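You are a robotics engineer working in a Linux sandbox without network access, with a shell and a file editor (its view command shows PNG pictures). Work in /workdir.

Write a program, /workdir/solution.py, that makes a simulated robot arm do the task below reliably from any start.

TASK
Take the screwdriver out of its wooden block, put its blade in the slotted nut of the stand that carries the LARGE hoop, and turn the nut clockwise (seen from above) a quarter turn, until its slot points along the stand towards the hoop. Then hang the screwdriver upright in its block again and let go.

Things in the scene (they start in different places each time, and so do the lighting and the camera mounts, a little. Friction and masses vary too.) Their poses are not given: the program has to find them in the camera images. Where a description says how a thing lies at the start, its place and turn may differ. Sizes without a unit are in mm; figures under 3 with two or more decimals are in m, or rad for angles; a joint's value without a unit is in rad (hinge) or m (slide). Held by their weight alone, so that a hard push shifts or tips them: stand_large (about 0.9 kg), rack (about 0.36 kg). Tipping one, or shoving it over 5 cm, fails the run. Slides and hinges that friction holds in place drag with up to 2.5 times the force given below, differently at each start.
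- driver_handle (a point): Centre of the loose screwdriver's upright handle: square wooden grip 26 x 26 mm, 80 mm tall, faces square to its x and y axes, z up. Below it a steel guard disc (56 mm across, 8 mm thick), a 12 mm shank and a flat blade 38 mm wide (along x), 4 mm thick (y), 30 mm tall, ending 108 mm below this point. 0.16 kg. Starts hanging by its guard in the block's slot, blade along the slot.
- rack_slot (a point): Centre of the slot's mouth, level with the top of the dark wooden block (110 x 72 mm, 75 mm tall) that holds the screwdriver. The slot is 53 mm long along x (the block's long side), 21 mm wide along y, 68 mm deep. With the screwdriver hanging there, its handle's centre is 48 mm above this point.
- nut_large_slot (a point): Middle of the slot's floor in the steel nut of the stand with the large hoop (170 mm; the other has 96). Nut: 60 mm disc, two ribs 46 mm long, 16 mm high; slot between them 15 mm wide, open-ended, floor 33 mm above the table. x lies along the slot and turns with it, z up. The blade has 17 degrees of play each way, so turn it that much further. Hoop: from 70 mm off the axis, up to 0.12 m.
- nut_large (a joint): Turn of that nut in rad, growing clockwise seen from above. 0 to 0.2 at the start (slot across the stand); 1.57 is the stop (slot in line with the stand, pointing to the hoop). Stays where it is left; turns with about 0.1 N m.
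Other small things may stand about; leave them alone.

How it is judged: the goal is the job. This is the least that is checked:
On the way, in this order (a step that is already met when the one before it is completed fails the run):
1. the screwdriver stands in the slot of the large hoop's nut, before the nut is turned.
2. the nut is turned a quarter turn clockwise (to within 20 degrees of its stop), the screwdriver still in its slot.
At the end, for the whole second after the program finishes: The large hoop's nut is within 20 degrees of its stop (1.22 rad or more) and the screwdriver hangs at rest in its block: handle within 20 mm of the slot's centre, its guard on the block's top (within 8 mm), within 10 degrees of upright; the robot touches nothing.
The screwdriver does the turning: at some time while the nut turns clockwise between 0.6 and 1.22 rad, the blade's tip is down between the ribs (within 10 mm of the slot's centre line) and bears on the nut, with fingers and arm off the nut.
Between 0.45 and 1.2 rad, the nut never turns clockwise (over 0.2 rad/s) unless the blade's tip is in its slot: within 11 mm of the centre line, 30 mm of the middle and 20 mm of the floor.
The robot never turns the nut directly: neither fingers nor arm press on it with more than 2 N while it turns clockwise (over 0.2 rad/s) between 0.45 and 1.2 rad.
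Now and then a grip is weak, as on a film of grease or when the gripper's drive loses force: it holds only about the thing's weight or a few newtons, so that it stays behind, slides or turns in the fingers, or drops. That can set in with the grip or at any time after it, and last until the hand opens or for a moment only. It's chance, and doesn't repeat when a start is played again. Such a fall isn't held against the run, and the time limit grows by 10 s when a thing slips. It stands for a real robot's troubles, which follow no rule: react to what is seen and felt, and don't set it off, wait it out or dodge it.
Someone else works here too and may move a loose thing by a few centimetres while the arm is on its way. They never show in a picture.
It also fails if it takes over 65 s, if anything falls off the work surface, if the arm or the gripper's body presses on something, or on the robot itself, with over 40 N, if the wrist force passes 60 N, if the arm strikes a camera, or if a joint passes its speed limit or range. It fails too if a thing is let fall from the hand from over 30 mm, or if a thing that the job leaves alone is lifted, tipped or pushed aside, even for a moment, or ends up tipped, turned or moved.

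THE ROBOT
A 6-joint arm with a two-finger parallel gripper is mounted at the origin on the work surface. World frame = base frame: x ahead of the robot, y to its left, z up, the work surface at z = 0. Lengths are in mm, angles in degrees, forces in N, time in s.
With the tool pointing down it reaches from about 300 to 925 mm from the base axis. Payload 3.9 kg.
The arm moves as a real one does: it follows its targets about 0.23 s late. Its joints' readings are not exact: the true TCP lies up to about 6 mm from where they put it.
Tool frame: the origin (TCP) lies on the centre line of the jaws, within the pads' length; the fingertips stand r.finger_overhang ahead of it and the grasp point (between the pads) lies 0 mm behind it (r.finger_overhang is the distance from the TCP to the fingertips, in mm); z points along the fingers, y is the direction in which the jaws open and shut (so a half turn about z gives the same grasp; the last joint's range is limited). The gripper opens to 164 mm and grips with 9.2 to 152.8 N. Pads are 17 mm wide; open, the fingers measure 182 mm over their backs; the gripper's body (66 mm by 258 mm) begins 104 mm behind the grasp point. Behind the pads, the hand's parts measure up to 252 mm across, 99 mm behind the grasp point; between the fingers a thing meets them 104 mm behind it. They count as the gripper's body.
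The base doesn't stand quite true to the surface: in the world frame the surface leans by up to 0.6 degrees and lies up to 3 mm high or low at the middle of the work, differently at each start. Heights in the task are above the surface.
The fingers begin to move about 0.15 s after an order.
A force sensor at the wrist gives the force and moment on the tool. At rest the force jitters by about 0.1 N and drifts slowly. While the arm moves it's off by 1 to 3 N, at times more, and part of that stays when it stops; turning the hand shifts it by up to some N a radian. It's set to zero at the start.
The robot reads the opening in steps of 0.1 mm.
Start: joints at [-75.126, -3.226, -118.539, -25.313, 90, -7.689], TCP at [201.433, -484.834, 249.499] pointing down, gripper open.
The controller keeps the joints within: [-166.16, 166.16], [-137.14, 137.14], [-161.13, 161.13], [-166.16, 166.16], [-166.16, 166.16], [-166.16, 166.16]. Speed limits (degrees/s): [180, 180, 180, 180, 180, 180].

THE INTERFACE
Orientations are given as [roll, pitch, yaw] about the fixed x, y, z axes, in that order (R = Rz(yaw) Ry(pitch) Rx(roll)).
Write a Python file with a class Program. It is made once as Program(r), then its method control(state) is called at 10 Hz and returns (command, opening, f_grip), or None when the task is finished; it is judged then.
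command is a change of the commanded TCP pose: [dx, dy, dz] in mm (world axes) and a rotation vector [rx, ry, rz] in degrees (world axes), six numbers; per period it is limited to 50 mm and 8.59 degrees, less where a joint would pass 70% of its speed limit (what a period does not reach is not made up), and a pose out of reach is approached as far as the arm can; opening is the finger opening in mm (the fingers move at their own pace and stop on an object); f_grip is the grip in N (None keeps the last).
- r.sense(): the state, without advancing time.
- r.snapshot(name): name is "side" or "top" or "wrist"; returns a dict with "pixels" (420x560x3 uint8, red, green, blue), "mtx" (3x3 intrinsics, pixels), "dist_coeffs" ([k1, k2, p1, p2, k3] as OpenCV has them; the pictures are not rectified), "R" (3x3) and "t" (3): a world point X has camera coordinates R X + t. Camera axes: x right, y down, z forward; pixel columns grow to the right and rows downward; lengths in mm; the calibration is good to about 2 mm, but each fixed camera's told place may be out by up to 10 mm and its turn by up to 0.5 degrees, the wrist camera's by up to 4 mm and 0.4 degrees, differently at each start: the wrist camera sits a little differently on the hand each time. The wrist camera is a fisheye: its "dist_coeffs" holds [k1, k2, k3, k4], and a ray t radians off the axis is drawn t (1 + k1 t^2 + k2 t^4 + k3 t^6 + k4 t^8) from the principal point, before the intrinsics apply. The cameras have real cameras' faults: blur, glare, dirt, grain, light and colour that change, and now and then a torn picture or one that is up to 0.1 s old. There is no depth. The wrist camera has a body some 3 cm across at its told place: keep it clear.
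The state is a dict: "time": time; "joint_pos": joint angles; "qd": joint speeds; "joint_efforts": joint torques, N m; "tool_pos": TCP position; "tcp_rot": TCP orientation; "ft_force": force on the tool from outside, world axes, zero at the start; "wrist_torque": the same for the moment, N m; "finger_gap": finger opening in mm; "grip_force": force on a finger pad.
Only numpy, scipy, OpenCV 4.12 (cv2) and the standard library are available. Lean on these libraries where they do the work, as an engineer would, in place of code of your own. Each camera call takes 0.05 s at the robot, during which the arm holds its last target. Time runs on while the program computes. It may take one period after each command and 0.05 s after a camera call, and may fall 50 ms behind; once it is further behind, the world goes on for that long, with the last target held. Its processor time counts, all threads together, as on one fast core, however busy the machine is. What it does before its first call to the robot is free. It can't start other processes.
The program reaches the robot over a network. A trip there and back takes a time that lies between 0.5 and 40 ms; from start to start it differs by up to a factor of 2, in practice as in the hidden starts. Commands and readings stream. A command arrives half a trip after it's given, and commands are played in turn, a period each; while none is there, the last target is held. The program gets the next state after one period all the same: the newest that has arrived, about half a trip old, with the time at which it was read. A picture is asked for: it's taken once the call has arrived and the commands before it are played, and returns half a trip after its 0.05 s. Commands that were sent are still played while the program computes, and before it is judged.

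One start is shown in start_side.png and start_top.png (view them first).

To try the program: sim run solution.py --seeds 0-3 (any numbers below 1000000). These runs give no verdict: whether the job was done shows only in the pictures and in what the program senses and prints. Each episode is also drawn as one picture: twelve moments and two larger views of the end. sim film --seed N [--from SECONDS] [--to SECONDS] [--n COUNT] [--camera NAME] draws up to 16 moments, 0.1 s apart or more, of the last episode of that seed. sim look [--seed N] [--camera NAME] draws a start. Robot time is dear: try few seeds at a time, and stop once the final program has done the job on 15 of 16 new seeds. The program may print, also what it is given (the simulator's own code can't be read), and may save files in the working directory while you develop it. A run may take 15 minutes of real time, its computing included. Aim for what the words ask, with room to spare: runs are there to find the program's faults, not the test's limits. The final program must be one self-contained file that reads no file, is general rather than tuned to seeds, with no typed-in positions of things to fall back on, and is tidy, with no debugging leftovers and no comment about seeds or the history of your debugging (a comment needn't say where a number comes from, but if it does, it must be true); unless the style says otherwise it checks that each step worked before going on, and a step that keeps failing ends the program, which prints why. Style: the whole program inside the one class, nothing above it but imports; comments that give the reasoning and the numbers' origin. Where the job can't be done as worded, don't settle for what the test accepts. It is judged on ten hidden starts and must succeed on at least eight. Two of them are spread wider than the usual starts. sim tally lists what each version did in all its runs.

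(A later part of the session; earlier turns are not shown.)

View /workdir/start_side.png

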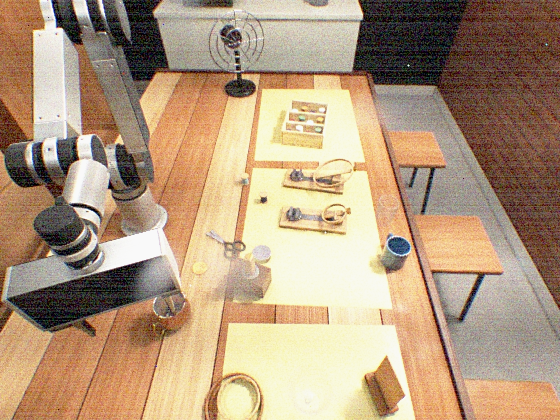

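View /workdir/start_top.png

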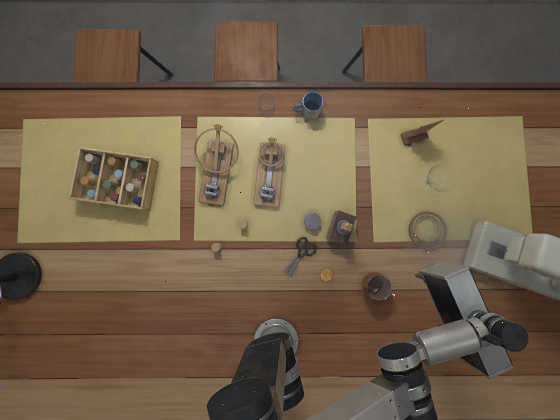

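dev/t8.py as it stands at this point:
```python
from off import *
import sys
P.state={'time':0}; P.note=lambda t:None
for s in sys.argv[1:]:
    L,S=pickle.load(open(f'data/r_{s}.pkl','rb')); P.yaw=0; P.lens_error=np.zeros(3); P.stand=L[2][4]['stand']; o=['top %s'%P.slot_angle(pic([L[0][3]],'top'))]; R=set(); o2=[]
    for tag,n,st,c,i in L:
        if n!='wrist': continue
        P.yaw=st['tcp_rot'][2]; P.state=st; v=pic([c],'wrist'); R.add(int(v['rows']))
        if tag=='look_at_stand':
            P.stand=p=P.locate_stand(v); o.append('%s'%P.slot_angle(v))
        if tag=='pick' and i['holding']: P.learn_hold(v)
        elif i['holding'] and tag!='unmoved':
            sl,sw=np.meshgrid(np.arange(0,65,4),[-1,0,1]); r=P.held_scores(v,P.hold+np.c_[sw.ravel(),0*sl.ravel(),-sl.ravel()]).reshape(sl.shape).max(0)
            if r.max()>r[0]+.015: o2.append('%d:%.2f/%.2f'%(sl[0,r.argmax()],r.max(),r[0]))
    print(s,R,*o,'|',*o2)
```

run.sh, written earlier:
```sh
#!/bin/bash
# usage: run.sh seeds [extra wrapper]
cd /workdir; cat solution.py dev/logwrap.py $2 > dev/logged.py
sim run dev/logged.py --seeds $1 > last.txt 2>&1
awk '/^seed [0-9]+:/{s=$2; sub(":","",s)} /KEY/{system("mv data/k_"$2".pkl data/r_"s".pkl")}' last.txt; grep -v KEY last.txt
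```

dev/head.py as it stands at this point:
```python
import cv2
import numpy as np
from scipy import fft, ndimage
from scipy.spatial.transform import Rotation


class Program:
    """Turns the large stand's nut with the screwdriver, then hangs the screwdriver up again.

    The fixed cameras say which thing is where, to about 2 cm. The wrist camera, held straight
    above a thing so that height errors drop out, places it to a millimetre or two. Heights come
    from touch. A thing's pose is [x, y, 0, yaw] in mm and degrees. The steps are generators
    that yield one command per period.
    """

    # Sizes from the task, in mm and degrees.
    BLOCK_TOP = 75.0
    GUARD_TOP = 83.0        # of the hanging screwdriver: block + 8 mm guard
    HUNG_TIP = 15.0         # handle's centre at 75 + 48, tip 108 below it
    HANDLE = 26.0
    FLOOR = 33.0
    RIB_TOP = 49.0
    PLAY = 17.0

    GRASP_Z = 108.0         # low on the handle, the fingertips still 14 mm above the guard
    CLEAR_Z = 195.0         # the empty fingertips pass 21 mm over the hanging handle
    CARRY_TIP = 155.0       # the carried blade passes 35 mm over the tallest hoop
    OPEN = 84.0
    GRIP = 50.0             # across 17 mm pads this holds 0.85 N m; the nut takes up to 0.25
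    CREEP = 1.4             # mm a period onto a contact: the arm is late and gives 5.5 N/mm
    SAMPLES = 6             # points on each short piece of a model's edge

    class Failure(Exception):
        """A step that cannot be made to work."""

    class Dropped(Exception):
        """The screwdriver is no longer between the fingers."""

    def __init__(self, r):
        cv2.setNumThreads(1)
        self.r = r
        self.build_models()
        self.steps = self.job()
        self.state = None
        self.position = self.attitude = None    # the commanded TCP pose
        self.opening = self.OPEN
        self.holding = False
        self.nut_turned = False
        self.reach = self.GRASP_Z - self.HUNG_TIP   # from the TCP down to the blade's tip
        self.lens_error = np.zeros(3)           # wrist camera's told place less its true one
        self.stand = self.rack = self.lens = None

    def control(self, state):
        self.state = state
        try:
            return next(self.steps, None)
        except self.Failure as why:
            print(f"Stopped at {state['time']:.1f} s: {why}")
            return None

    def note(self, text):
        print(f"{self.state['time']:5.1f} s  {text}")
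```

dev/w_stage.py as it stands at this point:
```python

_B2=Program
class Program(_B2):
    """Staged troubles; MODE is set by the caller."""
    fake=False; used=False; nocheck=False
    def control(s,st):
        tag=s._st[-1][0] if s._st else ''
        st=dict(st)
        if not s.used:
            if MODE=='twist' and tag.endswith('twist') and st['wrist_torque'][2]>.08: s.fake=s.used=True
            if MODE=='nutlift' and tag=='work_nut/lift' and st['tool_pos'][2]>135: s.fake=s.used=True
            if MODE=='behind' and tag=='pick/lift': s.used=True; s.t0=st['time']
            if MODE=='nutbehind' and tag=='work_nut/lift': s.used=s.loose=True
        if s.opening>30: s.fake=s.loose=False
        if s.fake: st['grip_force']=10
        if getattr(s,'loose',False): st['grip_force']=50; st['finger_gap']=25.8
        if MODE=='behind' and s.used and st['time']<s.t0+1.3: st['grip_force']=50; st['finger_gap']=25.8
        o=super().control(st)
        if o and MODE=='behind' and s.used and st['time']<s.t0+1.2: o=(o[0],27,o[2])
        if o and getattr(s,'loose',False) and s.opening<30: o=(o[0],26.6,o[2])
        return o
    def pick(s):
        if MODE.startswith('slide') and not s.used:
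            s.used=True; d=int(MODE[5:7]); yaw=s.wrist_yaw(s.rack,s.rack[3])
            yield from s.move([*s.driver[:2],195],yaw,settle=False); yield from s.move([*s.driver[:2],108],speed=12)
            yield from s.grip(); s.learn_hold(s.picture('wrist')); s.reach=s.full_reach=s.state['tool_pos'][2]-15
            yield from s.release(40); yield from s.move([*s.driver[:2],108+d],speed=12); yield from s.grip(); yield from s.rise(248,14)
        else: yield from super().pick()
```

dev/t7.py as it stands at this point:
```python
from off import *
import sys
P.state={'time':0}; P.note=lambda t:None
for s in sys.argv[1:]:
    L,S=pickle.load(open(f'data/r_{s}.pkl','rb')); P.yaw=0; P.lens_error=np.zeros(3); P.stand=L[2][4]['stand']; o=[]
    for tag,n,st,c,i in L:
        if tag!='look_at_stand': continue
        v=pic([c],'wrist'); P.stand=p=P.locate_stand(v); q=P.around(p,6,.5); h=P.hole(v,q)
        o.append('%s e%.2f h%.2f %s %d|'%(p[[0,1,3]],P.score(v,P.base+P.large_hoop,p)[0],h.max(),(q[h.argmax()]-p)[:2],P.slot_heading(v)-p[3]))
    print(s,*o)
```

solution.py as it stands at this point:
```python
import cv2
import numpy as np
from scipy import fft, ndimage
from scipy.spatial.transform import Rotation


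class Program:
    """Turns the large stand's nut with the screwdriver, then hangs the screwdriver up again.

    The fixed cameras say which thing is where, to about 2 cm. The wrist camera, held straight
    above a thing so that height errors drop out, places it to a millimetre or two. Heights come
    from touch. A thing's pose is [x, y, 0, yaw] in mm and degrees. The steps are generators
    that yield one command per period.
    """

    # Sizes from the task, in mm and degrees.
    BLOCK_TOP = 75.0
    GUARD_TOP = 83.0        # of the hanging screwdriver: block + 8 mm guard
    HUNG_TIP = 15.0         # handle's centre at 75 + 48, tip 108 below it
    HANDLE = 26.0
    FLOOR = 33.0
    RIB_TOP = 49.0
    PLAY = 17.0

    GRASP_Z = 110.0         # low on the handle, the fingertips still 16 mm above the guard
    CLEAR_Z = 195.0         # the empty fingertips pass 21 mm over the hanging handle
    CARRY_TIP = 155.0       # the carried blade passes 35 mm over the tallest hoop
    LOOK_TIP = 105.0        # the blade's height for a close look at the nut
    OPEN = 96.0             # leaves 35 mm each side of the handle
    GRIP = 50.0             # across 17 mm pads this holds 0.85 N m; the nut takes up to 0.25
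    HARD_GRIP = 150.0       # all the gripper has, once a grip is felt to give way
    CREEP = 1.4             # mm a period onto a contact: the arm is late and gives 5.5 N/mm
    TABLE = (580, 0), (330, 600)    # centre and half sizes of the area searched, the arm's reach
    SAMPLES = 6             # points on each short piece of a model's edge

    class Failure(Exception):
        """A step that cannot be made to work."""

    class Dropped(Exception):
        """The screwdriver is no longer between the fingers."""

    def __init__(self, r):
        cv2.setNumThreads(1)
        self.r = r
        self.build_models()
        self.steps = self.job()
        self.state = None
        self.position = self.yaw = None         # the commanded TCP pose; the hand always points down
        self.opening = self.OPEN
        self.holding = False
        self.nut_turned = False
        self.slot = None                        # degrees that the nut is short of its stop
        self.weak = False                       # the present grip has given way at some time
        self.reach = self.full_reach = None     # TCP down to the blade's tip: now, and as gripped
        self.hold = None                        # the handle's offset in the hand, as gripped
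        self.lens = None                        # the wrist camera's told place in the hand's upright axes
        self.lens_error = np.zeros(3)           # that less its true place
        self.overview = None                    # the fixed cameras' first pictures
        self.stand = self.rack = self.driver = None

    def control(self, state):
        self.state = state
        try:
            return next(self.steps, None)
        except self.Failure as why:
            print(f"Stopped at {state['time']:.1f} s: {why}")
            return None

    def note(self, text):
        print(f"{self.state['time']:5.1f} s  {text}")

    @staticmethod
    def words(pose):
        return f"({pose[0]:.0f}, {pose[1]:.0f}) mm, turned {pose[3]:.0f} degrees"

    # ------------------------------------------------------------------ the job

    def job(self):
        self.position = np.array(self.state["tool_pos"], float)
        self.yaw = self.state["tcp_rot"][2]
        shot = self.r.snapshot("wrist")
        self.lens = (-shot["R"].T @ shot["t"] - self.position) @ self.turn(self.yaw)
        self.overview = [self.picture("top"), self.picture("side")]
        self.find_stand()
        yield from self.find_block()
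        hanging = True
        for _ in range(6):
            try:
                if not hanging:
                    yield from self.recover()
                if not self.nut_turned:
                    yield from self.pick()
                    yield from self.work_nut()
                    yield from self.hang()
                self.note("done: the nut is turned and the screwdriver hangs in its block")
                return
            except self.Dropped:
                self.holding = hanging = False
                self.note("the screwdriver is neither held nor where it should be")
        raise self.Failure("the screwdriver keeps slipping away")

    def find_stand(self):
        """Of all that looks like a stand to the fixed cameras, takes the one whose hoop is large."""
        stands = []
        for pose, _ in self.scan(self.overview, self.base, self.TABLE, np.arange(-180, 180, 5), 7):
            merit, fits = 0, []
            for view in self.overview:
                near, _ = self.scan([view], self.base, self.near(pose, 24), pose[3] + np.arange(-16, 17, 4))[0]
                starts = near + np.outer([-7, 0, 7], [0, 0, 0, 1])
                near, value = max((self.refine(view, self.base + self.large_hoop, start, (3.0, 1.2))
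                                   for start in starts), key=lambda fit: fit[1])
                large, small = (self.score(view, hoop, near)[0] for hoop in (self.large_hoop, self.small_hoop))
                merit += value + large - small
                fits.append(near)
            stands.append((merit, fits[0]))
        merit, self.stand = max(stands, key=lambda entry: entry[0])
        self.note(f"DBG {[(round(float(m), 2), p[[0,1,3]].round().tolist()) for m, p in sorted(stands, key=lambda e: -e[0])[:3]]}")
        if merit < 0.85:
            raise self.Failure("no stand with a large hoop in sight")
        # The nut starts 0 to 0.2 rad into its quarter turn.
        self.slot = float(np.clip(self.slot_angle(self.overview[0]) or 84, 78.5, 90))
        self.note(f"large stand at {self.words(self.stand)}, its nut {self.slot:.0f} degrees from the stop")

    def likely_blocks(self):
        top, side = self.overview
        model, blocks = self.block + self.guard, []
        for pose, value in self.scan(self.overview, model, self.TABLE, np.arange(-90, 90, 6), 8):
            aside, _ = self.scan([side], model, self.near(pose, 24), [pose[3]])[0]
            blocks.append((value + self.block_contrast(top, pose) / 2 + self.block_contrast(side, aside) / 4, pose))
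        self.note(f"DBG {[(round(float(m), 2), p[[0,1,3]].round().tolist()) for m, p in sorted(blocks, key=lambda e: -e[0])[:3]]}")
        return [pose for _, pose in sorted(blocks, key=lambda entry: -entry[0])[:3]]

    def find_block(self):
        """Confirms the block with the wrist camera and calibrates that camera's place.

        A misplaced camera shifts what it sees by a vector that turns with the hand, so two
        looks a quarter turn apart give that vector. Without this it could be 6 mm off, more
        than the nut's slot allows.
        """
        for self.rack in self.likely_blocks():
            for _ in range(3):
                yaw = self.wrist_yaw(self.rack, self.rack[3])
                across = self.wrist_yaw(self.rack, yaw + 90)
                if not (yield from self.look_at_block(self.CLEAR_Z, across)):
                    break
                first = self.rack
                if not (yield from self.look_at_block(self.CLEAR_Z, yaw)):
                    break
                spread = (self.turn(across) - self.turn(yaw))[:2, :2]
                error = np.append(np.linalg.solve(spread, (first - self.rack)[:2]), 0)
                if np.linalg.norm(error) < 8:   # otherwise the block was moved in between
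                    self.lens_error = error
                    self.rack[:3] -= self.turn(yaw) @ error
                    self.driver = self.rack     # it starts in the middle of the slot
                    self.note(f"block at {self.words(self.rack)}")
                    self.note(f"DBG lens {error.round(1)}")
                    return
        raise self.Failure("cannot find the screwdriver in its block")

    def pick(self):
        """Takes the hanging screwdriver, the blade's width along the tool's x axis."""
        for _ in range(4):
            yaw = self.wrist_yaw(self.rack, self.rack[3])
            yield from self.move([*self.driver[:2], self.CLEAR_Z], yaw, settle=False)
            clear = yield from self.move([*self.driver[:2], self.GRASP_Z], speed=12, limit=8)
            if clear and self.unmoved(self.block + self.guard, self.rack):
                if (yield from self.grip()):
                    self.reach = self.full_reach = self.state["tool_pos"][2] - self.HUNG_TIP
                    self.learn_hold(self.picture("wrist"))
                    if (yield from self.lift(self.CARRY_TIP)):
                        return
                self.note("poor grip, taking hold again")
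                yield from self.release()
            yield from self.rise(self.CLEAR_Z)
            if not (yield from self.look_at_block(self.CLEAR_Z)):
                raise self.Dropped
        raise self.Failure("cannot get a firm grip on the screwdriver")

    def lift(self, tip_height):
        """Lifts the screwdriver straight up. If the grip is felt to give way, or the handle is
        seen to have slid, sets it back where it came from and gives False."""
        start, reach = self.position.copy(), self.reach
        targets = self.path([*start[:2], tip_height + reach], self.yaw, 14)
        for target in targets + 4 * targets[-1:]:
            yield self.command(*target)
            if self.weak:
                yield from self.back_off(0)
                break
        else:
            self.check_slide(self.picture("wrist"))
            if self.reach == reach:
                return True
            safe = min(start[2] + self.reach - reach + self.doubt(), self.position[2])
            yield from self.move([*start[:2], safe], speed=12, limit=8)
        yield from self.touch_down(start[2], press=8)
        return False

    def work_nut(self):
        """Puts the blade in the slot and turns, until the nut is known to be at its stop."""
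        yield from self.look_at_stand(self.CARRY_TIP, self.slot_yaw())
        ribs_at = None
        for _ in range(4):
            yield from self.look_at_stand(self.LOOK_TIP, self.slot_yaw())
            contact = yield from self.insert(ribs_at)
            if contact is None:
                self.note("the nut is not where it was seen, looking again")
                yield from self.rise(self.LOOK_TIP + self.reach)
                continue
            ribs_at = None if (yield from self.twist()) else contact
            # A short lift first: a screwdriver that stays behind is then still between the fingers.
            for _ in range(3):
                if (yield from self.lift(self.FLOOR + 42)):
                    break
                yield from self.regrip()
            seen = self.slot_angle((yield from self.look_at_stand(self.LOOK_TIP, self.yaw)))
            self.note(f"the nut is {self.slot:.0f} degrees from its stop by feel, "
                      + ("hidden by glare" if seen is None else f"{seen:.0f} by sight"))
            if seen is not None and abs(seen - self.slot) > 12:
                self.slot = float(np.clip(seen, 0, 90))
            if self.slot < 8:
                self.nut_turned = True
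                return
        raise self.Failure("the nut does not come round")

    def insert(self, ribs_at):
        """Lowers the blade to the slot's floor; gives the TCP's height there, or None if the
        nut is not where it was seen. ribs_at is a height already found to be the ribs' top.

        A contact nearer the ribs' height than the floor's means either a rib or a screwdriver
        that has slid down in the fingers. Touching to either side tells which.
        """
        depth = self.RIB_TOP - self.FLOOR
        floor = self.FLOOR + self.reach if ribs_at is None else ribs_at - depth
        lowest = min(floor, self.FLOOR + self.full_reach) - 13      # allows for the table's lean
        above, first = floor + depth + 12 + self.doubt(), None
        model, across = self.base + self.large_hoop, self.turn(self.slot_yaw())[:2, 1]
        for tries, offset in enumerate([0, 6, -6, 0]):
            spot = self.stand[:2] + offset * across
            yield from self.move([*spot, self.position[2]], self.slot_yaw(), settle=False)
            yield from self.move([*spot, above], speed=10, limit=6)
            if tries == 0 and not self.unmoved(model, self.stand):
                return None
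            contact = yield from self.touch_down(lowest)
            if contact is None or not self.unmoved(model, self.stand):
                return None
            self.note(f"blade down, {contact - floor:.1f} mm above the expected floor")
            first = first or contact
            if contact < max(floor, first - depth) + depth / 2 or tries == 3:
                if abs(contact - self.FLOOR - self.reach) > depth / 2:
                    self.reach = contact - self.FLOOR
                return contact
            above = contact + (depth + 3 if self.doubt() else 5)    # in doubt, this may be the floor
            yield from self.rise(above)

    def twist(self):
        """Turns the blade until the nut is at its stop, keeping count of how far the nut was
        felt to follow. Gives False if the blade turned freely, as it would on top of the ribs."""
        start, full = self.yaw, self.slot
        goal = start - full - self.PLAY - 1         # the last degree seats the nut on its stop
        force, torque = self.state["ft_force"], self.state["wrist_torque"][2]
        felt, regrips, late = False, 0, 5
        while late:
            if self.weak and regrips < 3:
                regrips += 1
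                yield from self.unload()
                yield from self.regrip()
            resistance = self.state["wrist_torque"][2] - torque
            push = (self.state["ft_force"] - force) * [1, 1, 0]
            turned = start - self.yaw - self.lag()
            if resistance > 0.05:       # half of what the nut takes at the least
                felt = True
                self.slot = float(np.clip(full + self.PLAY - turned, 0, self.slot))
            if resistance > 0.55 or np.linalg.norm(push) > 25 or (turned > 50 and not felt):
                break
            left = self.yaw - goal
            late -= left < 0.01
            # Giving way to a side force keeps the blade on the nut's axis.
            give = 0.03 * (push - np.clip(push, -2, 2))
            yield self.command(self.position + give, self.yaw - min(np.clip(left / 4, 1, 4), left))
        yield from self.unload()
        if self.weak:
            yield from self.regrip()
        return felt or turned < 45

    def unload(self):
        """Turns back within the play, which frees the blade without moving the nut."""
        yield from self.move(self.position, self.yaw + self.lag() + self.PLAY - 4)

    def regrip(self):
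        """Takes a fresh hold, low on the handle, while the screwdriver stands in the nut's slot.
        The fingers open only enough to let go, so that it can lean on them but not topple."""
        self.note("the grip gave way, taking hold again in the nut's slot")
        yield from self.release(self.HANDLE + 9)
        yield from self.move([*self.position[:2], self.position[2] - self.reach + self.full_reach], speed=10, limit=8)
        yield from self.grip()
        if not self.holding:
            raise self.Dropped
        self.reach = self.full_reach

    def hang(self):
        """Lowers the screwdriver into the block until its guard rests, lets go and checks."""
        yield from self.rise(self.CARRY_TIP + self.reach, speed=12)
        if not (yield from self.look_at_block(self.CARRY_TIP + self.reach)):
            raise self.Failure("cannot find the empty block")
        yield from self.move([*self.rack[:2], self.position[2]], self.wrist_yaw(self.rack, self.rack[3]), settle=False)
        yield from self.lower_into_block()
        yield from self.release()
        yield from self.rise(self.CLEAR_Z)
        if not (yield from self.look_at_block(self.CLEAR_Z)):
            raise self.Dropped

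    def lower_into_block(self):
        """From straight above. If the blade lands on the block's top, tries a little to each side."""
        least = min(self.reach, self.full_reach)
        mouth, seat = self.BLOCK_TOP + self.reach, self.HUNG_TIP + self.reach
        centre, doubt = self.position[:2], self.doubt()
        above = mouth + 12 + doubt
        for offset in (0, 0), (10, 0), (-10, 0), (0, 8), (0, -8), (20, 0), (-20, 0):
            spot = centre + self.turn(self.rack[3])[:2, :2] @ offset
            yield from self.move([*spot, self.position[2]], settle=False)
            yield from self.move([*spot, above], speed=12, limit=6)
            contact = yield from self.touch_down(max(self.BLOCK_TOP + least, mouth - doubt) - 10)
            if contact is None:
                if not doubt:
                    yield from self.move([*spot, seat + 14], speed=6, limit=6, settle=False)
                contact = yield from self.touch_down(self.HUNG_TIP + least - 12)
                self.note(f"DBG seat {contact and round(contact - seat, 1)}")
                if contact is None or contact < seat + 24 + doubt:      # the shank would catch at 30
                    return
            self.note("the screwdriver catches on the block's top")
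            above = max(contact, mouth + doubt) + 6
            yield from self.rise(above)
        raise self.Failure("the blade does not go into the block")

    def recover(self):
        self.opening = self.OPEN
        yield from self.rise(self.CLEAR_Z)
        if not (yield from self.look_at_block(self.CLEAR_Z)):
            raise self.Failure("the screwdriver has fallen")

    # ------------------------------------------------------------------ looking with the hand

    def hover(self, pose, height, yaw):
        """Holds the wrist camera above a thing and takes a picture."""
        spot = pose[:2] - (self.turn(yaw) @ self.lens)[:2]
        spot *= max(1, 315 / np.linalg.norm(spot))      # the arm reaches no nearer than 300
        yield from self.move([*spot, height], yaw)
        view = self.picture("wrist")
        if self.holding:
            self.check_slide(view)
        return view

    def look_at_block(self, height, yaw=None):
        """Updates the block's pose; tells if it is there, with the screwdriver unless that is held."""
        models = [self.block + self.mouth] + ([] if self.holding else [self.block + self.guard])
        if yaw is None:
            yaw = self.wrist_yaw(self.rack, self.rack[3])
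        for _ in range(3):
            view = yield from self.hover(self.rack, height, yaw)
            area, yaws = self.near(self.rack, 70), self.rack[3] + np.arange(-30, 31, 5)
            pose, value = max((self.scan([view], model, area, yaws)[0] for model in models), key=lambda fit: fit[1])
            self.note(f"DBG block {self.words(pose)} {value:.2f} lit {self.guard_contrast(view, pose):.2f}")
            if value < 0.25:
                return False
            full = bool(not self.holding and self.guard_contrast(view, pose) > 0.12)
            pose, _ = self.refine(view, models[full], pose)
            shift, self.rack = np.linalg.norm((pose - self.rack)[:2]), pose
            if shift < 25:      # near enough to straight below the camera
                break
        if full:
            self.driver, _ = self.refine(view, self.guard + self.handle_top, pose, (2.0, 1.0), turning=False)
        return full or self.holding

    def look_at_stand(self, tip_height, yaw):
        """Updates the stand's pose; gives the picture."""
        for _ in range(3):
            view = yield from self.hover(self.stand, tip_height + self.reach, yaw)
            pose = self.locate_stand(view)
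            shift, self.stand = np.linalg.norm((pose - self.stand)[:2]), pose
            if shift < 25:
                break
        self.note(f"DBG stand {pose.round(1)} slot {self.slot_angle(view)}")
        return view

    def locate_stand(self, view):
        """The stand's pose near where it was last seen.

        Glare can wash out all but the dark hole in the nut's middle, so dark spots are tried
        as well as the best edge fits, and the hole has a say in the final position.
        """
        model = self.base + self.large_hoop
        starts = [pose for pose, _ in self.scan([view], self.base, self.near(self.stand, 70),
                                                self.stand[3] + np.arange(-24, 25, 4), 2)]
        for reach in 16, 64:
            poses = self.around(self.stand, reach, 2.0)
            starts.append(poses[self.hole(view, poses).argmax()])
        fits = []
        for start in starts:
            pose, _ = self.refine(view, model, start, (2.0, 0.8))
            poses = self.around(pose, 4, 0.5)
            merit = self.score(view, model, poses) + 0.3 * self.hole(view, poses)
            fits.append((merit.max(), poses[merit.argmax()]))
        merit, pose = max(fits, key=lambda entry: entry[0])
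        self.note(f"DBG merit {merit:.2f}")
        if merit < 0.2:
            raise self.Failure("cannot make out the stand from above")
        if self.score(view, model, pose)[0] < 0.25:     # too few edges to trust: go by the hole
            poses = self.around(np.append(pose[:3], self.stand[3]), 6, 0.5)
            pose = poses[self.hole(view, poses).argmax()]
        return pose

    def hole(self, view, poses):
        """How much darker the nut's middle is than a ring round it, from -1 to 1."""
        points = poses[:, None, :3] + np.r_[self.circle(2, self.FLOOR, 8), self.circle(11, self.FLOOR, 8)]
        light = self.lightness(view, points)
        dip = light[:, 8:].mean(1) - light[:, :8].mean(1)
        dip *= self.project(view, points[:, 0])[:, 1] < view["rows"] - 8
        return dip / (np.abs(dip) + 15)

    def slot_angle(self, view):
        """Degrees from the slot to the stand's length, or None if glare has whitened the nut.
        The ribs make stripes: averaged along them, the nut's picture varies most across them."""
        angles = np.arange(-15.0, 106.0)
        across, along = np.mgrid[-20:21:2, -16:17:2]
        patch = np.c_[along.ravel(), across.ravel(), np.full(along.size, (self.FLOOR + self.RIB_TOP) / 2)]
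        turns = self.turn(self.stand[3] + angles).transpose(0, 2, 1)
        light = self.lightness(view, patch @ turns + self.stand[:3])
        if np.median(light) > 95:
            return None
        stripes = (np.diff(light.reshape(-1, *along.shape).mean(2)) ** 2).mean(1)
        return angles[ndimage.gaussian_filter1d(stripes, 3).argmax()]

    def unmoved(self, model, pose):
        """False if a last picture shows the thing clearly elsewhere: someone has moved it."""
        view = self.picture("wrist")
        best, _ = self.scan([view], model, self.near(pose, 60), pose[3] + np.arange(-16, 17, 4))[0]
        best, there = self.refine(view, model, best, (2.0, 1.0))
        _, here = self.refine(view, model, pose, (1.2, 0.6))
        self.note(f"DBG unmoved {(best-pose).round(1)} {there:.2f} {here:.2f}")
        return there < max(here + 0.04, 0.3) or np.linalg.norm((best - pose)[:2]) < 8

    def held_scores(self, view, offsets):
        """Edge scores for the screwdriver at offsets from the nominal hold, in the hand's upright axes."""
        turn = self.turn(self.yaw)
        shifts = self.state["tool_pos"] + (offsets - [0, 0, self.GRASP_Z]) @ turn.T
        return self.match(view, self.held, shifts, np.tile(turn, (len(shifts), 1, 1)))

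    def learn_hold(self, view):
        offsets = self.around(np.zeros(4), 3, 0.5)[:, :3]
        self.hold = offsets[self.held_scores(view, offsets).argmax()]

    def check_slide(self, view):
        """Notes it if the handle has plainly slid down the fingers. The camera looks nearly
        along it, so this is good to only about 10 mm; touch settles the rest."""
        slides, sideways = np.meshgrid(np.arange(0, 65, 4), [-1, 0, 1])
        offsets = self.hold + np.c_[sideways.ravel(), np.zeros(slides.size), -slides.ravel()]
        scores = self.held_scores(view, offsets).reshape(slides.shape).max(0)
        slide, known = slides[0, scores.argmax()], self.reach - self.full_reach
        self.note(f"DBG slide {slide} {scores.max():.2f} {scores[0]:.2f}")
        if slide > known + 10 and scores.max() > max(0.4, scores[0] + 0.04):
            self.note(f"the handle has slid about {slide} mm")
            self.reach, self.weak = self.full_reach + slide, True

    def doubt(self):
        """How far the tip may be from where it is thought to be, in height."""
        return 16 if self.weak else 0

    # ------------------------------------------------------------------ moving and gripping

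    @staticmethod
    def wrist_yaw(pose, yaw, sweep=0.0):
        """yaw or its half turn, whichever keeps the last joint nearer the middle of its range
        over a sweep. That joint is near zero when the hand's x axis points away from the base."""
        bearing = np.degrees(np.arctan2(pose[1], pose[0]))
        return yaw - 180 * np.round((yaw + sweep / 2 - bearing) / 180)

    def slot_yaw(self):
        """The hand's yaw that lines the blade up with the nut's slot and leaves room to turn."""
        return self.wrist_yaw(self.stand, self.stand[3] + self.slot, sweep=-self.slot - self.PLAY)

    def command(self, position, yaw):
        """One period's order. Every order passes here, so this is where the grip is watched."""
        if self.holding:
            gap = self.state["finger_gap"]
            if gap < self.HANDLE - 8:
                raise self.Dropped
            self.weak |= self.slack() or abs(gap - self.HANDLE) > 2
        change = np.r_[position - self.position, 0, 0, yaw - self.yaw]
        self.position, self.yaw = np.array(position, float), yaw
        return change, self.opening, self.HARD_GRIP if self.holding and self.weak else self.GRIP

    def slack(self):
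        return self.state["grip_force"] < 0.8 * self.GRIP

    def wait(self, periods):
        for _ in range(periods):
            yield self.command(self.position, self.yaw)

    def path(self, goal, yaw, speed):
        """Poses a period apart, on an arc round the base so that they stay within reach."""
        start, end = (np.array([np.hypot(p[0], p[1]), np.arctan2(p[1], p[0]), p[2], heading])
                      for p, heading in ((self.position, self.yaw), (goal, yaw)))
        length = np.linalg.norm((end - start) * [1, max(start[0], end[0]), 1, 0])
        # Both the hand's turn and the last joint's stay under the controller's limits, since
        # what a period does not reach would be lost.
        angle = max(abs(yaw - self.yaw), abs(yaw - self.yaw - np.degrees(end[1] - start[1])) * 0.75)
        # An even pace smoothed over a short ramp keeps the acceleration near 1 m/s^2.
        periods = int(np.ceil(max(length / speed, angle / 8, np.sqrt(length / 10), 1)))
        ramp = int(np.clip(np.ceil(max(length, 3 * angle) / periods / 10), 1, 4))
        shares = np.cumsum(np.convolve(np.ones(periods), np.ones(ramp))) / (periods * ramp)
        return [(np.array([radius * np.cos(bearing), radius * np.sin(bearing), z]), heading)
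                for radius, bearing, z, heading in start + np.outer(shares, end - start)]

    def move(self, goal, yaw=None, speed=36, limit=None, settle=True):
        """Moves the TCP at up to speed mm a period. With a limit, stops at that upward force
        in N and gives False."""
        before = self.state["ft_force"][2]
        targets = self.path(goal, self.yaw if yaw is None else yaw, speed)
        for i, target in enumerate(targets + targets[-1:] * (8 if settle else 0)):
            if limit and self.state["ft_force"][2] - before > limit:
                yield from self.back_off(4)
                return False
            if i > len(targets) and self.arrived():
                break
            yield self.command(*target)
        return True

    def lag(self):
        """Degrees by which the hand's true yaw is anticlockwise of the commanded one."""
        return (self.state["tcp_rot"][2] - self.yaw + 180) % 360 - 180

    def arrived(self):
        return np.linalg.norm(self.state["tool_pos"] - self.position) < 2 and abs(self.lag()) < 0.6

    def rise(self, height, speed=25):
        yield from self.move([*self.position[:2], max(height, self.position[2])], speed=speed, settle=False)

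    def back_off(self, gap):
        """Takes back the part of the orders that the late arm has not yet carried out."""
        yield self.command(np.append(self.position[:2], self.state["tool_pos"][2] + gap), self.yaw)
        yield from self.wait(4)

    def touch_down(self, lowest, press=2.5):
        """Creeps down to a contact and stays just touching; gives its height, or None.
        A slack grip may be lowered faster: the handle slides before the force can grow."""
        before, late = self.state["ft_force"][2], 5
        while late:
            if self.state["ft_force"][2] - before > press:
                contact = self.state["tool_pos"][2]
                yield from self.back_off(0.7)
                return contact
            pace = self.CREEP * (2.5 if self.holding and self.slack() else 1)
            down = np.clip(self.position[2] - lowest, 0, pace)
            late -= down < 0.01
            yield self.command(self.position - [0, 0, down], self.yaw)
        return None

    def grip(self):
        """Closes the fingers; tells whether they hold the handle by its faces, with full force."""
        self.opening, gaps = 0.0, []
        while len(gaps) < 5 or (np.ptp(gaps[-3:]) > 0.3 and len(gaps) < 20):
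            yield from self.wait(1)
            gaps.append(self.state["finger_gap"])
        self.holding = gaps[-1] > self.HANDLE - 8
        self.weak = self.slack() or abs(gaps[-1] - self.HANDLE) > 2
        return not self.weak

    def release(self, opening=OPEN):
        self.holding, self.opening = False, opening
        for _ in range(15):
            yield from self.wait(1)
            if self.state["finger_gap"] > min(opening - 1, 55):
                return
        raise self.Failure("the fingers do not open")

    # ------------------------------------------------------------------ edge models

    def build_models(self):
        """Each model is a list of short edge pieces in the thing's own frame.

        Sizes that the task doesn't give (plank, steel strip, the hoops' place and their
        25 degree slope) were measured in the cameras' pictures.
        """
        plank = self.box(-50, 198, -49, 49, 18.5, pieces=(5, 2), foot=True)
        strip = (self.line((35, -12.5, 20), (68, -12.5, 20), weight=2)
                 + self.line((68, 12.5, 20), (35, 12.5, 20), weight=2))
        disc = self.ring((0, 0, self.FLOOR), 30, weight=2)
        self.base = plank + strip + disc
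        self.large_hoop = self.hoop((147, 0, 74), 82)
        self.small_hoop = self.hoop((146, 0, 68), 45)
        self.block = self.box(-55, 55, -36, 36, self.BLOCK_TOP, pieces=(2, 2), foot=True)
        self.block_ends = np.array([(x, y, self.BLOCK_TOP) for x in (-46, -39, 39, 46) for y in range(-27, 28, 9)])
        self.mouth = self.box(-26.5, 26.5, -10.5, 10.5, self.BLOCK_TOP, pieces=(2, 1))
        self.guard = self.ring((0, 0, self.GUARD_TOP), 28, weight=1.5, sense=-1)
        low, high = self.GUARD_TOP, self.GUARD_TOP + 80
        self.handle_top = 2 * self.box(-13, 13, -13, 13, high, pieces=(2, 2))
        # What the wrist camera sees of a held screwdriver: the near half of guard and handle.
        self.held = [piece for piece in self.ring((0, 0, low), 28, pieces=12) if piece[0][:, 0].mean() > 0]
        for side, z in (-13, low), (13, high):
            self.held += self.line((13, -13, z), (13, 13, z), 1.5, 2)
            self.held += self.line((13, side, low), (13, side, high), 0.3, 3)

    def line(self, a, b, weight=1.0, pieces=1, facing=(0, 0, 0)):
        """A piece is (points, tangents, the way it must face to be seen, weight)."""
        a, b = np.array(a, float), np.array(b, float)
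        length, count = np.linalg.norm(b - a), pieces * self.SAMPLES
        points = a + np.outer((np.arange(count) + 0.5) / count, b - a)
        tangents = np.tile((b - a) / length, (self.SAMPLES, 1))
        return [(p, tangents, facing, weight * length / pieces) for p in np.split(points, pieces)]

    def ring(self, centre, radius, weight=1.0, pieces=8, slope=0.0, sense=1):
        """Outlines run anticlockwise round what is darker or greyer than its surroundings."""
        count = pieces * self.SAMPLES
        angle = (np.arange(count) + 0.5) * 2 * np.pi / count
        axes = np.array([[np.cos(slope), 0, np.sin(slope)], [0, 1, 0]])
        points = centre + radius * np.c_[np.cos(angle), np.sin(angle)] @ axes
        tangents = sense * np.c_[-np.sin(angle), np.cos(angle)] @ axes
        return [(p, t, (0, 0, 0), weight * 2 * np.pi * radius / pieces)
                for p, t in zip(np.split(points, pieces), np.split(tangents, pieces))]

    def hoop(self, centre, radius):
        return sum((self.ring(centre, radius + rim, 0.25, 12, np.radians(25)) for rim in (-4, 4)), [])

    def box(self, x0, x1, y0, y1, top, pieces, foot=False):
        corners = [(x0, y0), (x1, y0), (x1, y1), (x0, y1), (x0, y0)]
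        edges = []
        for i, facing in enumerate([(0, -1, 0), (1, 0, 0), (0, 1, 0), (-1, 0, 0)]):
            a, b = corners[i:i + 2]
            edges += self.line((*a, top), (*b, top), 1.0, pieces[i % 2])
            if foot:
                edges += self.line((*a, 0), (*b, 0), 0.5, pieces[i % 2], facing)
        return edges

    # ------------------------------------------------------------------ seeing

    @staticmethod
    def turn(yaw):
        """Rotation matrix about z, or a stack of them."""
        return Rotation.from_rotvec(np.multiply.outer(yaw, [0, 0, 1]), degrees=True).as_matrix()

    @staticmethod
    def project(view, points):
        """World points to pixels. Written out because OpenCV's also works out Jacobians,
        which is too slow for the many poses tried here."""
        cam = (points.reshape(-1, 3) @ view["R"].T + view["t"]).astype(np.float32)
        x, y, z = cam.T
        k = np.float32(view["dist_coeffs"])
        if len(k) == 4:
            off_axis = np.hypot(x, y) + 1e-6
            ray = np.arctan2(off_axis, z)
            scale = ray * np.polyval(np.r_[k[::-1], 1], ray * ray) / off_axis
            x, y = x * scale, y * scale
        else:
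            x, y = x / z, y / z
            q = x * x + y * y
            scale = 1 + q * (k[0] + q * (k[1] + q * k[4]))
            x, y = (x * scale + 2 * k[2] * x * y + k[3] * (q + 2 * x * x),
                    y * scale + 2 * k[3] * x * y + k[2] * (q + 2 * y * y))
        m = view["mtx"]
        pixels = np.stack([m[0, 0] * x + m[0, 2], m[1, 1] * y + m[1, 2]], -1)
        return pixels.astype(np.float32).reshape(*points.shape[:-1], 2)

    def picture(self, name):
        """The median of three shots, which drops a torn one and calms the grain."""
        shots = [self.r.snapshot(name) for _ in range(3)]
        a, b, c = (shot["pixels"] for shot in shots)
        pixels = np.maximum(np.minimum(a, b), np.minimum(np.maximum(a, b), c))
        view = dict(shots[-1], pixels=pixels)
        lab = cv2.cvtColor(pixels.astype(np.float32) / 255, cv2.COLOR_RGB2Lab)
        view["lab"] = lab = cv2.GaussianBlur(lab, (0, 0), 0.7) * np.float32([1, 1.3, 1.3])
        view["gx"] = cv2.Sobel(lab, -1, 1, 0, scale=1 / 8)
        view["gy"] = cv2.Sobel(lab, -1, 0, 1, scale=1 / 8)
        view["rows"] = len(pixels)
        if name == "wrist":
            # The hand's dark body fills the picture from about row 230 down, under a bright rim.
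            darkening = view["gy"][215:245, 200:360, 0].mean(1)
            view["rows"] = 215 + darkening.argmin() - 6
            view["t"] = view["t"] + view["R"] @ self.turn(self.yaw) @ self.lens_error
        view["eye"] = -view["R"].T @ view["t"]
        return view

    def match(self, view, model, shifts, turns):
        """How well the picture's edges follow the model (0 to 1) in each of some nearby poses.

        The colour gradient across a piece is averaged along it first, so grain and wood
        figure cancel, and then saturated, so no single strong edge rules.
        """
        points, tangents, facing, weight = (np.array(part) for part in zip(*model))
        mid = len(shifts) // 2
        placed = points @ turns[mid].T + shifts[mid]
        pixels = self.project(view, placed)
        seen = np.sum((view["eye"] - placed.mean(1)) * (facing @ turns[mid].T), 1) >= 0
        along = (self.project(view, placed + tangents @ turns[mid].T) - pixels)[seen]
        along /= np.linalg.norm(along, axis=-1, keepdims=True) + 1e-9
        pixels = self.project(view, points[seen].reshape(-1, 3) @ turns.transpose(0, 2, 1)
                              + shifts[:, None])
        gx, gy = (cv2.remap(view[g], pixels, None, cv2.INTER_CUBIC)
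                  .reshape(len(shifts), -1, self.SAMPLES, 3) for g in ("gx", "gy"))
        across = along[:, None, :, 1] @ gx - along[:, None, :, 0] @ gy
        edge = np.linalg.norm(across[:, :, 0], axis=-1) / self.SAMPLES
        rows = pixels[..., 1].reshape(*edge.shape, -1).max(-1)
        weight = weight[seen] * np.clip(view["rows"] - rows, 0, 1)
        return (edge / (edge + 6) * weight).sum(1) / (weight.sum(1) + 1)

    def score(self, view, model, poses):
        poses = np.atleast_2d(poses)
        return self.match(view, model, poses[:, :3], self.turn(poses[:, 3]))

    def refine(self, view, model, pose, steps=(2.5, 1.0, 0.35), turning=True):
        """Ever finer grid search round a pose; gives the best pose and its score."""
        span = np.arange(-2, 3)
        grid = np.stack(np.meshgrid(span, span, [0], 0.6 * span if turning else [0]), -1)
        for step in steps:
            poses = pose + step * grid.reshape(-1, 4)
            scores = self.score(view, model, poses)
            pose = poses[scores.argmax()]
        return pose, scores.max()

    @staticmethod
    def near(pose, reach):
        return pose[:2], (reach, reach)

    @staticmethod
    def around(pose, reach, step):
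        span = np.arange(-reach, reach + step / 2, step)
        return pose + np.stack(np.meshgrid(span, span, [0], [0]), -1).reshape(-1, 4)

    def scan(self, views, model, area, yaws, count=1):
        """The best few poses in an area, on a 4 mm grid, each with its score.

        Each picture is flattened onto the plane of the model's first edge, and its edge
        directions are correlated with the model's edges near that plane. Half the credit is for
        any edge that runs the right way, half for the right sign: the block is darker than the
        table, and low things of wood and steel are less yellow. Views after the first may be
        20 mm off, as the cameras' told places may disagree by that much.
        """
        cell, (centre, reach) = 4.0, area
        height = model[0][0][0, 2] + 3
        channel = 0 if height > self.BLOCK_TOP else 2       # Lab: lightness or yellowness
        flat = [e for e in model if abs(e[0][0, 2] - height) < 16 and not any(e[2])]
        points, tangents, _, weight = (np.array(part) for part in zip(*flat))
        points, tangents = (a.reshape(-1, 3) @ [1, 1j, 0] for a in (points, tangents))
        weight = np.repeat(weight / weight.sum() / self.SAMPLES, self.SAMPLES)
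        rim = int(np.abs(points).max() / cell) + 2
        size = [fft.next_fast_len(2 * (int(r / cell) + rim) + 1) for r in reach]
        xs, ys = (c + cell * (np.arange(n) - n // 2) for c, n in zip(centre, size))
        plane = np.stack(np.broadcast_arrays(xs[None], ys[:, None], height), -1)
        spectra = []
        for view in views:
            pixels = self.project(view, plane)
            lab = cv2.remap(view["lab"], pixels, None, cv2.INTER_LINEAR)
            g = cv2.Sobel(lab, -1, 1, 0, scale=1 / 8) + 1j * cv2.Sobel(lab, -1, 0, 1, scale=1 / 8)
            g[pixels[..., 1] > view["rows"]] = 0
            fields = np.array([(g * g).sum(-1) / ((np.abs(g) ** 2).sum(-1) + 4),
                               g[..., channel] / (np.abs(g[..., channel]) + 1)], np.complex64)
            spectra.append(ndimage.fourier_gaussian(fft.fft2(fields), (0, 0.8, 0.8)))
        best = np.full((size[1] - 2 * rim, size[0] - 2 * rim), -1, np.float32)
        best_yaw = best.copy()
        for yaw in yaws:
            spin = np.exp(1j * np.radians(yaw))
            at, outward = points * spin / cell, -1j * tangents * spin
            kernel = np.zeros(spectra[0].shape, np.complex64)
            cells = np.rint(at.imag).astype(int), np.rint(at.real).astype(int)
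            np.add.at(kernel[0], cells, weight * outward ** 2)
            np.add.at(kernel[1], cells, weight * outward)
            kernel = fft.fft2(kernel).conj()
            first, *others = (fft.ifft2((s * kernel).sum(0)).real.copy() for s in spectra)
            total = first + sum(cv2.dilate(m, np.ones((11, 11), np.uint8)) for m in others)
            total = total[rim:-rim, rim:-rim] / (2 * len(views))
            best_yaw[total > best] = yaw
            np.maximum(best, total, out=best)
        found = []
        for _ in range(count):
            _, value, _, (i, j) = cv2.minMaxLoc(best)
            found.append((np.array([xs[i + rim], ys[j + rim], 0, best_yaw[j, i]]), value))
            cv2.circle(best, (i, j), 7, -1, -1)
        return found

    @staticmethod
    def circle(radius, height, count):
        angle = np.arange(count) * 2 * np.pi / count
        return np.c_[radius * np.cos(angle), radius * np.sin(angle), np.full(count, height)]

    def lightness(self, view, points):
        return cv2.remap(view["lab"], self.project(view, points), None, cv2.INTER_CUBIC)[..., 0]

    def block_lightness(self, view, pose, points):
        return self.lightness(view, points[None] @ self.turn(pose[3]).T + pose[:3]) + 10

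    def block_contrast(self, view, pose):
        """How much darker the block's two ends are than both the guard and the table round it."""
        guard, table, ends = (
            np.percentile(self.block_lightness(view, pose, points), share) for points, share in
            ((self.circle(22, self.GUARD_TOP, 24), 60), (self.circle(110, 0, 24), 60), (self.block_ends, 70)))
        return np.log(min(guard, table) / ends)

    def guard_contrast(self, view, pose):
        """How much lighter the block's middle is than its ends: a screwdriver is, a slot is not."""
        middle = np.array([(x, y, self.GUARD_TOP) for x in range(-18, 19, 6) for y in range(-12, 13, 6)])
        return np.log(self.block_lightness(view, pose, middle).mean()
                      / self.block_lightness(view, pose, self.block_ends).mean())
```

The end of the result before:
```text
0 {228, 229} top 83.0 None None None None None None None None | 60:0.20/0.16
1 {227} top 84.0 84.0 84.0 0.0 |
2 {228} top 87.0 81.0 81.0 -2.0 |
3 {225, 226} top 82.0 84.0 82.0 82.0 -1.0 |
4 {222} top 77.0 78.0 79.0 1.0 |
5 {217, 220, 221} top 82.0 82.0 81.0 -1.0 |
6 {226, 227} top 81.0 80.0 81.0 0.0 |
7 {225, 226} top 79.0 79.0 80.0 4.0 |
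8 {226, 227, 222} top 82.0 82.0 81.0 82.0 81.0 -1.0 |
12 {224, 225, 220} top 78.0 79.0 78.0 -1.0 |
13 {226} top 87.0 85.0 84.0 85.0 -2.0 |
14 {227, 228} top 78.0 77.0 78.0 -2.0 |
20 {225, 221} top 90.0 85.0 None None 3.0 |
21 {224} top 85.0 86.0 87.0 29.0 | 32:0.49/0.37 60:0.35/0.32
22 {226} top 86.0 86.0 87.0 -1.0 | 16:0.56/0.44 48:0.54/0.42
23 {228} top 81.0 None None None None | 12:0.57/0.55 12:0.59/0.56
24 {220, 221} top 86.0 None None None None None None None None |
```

```bash
cd /workdir; python3 - <<'E'
s=open('solution.py').read()
def rep(a,b):
    global s
    assert s.count(a)==1,a
    s=s.replace(a,b)
rep("darkening.argmin() - 6","darkening.argmin() - 9")
rep('''        # The nut starts 0 to 0.2 rad into its quarter turn.
        self.slot = float(np.clip(self.slot_angle(self.overview[0]) or 84, 78.5, 90))
''','''        # The nut starts 78.5 to 90 degrees from its stop. The top camera reads that to about
        # 5 degrees, so its reading is averaged with the middle of the range.
        self.slot = (np.clip(self.slot_angle(self.overview[0]) or 84, 78.5, 90) + 84) / 2
''')
rep('''            yield from self.look_at_stand(self.LOOK_TIP, self.slot_yaw())
''','''            seen = self.slot_angle((yield from self.look_at_stand(self.LOOK_TIP, self.slot_yaw())))
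            if seen is not None and abs(seen - self.slot) < 8:
                self.slot = float(np.clip(seen, 0, 90))
''')
open('solution.py','w').write(s)
E
sed -i 's/    GRASP_Z = 110.0/    GRASP_Z = 108.0/' solution.py; python3 dev/t8.py 0 1 2 3 4 5 6 7 8 12 13 14 20 21 22 23 24;  sed -i 's/    GRASP_Z = 108.0/    GRASP_Z = 110.0/' solution.py
sed -i "s/tag=='pick\/lift'/tag.endswith('pick\/lift')/; s/,108\]/,110]/; s/108+d/110+d/" dev/w_stage.py
cat > dev/st.sh <<'E'
(echo "MODE='$2'"; cat dev/w_stage.py) > dev/w_tmp.py; echo "=== $2"; dev/run.sh $1 dev/w_tmp.py | grep -v -e 'DBG \[' -e merit -e 'DBG block' -e 'DBG lens' -e unmoved -e 'DBG slide 0'
E
bash dev/st.sh 24 behind; bash dev/st.sh 21 nutbehind; bash dev/st.sh 0 none
```

```text
0 {225, 226} top 83.0 None None None None None None None None | 56:0.11/0.06 60:0.20/0.13
1 {224} top 84.0 84.0 84.0 0.0 |
2 {225} top 87.0 81.0 81.0 -2.0 |
3 {222, 223} top 82.0 84.0 82.0 82.0 -1.0 |
4 {219} top 77.0 78.0 79.0 1.0 |
5 {217, 218, 214} top 82.0 82.0 81.0 -1.0 |
6 {224, 223} top 81.0 80.0 81.0 0.0 |
7 {222, 223} top 79.0 79.0 80.0 4.0 |
8 {224, 219, 223} top 82.0 82.0 81.0 82.0 81.0 -1.0 |
12 {217, 221, 222} top 78.0 79.0 78.0 -1.0 |
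13 {223} top 87.0 85.0 84.0 85.0 -2.0 |
14 {224, 225} top 78.0 77.0 78.0 -2.0 |
20 {218, 222} top 90.0 85.0 None None 3.0 |
21 {221} top 85.0 86.0 87.0 29.0 | 32:0.51/0.32 64:0.35/0.31 16:0.23/0.21
22 {223} top 86.0 86.0 87.0 -1.0 | 32:0.60/0.42 32:0.58/0.41
23 {225} top 81.0 None None None None | 12:0.57/0.55 12:0.63/0.61 20:0.61/0.56
24 {217, 218} top 86.0 None None None None None None None None | 20:0.55/0.53
=== behind
seed 24: ran (43.74 s, 1.24 s of it while the program computed)
  peaks (forces smoothed over 0.04 s; joint_speed as a share of its limit): {'wrist_N': 18.83, 'joint_speed': 0.46}; upsets: ['stand_large was moved 35 mm at 5.7 s']
  printed:
      0.0 s  large stand at (395, 339) mm, turned -0 degrees, its nut 85 degrees from the stop
      6.2 s  block at (497, 123) mm, turned -4 degrees
     11.0 s  the screwdriver is neither held nor where it should be
     19.9 s  DBG stand [ 3.699e+02  3.184e+02  0.000e+00 -2.000e-01] slot None
     20.9 s  DBG stand [ 3.702e+02  3.182e+02  0.000e+00 -2.000e-01] slot None
     25.5 s  blade down, 0.6 mm above the expected floor
     31.9 s  DBG stand [368.2 319.4   0.  -27.6] slot None
     31.9 s  the nut is 0 degrees from its stop by feel, hidden by glare
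     40.4 s  DBG seat -0.0
     42.3 s  done: the nut is turned and the screwdriver hangs in its block
seed 24 drawn, picture: /workdir/pics/film_37_24.png
1 run
grip 24 [(48, 9.1)] max tq 0.23
=== nutbehind
seed 21: stopped at 28.27 s: the force at the wrist passed 60 N (28.27 s, 0.81 s of it while the program computed)
  peaks (forces smoothed over 0.04 s; joint_speed as a share of its limit): {'wrist_N': 60.29, 'joint_speed': 0.46}
  printed:
      0.0 s  large stand at (490, 56) mm, turned -10 degrees, its nut 84 degrees from the stop
      5.6 s  block at (616, -304) mm, turned 8 degrees
     12.4 s  DBG stand [481.3  49.5   0.   -9.2] slot 86.0
     13.4 s  DBG stand [481.8  49.5   0.   -9.2] slot 86.0
     18.1 s  blade down, -1.2 mm above the expected floor
     23.5 s  DBG slide 28 0.51 0.34
     23.5 s  the handle has slid about 28 mm
     27.5 s  the grip gave way, taking hold again in the nut's slot
seed 21 drawn, picture: /workdir/pics/film_38_21.png
1 run
grip 21 [(48, 8.5)] max tq 0.15
=== none
seed 0: ran (37.65 s, 0.85 s of it while the program computed)
  peaks (forces smoothed over 0.04 s; joint_speed as a share of its limit): {'wrist_N': 13.28, 'joint_speed': 0.59}
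  printed:
      0.0 s  large stand at (487, 119) mm, turned -12 degrees, its nut 84 degrees from the stop
      6.7 s  block at (436, 351) mm, turned -22 degrees
     13.5 s  DBG slide 56 0.10 0.08
     13.5 s  DBG stand [482.6 121.7   0.  -12. ] slot None
     14.5 s  DBG slide 60 0.17 0.12
     14.5 s  DBG stand [483.1 122.2   0.  -12. ] slot None
     19.2 s  blade down, -1.6 mm above the expected floor
     25.6 s  DBG stand [484.4 125.7   0.  -12. ] slot None
     25.6 s  the nut is 0 degrees from its stop by feel, hidden by glare
     34.3 s  DBG seat -0.1
     36.2 s  done: the nut is turned and the screwdriver hangs in its block
seed 0 drawn, picture: /workdir/pics/film_39_0.png
1 run
grip 0 [(48, 9.6)] max tq 0.19
mv: cannot stat 'data/k_52921.pkl': No such file or directory
```

```bash
cd /workdir; python3 - <<'E'
s=open('solution.py').read()
def rep(a,b):
    global s
    assert s.count(a)==1,a
    s=s.replace(a,b)
rep('''        yield from self.touch_down(start[2], press=8)
''','''        yield from self.touch_down(start[2], press=8)
        self.reach = reach + self.position[2] - start[2]
''')
rep('''        yield from self.move([*self.position[:2], self.position[2] - self.reach + self.full_reach], speed=10, limit=8)
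''','''        if self.reach > self.full_reach + 3:
            yield from self.touch_down(self.position[2] - self.reach + self.full_reach)
''')
rep('''            fits.append((merit.max(), poses[merit.argmax()]))
''','''            # A changed heading has to earn its place: in glare, table edges can pass for the plank's.
            fits.append((merit.max() - 0.005 * abs(pose[3] - self.stand[3]), poses[merit.argmax()]))
''')
rep("self.score(view, model, pose)[0] < 0.25:","self.score(view, model, pose)[0] < 0.3:")
open('solution.py','w').write(s)
E
sed -i "s/P.slot_heading(v)-p\[3\]/P.slot_angle(v) or 0/" dev/t7.py; python3 dev/t7.py 0 6 24; bash dev/st.sh 21 nutbehind;  bash dev/st.sh 25 nutlift
```

```text
0 [482.6 121.7 -12. ] e0.18 h0.64 [0. 0.] 0| [483.1 122.2 -12. ] e0.14 h0.66 [0. 0.] 0| [484.4 125.7 -12. ] e0.14 h0.59 [0. 0.] 0|
6 [445.5  29.7  -2.9] e0.34 h0.30 [-0.5  3. ] 80| [448.7  30.   -3.4] e0.36 h0.27 [-2.  -4.5] 81| [447.9  30.7  -4.6] e0.37 h0.28 [ 0.  -0.5] 0|
24 [369.2 318.2   0.5] e0.35 h0.36 [-1.  -1.5] 0| [369.9 318.4  -0.2] e0.38 h0.26 [-1. -2.] 0| [370.2 318.2  -0.2] e0.40 h0.36 [ 0.  -1.5] 0| [368.2 319.4 -27.6] e0.45 h0.70 [0.5 1. ] 0|
=== nutbehind
seed 21: ran (42.9 s, 0.86 s of it while the program computed)
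  peaks (forces smoothed over 0.04 s; joint_speed as a share of its limit): {'wrist_N': 16.56, 'joint_speed': 0.46}
  printed:
      0.0 s  large stand at (490, 56) mm, turned -10 degrees, its nut 84 degrees from the stop
      5.7 s  block at (616, -304) mm, turned 8 degrees
     12.5 s  DBG stand [480.8  50.    0.   -9.2] slot 85.0
     13.5 s  DBG slide 4 0.61 0.60
     13.5 s  DBG stand [481.6  49.7   0.   -9.2] slot 87.0
     18.2 s  blade down, -1.1 mm above the expected floor
     23.7 s  DBG slide 28 0.51 0.34
     23.7 s  the handle has slid about 28 mm
     27.7 s  the grip gave way, taking hold again in the nut's slot
     30.4 s  DBG stand [481.1  51.    0.   -9.7] slot -2.0
     30.4 s  the nut is 0 degrees from its stop by feel, -2 by sight
     39.5 s  DBG seat 1.1
     41.4 s  done: the nut is turned and the screwdriver hangs in its block
seed 21 drawn, picture: /workdir/pics/film_40_21.png
1 run
grip 21 [(48, 8.6)] max tq 0.15
=== nutlift
seed 25: ran (40.17 s, 1.29 s of it while the program computed)
  peaks (forces smoothed over 0.04 s; joint_speed as a share of its limit): {'wrist_N': 10.74, 'joint_speed': 0.51}
  printed:
      0.0 s  large stand at (397, -118) mm, turned -3 degrees, its nut 82 degrees from the stop
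      6.4 s  block at (433, 179) mm, turned 19 degrees
     13.3 s  DBG stand [ 408.1 -114.6    0.    -2.3] slot 80.0
     14.5 s  DBG slide 4 0.58 0.58
     14.5 s  DBG stand [ 408.6 -114.6    0.    -2.3] slot 80.0
     19.1 s  blade down, 0.4 mm above the expected floor
     25.5 s  the grip gave way, taking hold again in the nut's slot
     28.2 s  DBG stand [ 408.9 -114.1    0.    -2.3] slot -2.0
     28.2 s  the nut is 0 degrees from its stop by feel, -2 by sight
     36.8 s  DBG seat 1.0
     38.7 s  done: the nut is turned and the screwdriver hangs in its block
seed 25 drawn, picture: /workdir/pics/film_41_25.png
1 run
grip 25 [(48, 9.3), (12, 23.8), (48, 25.6)] max tq 0.13
```

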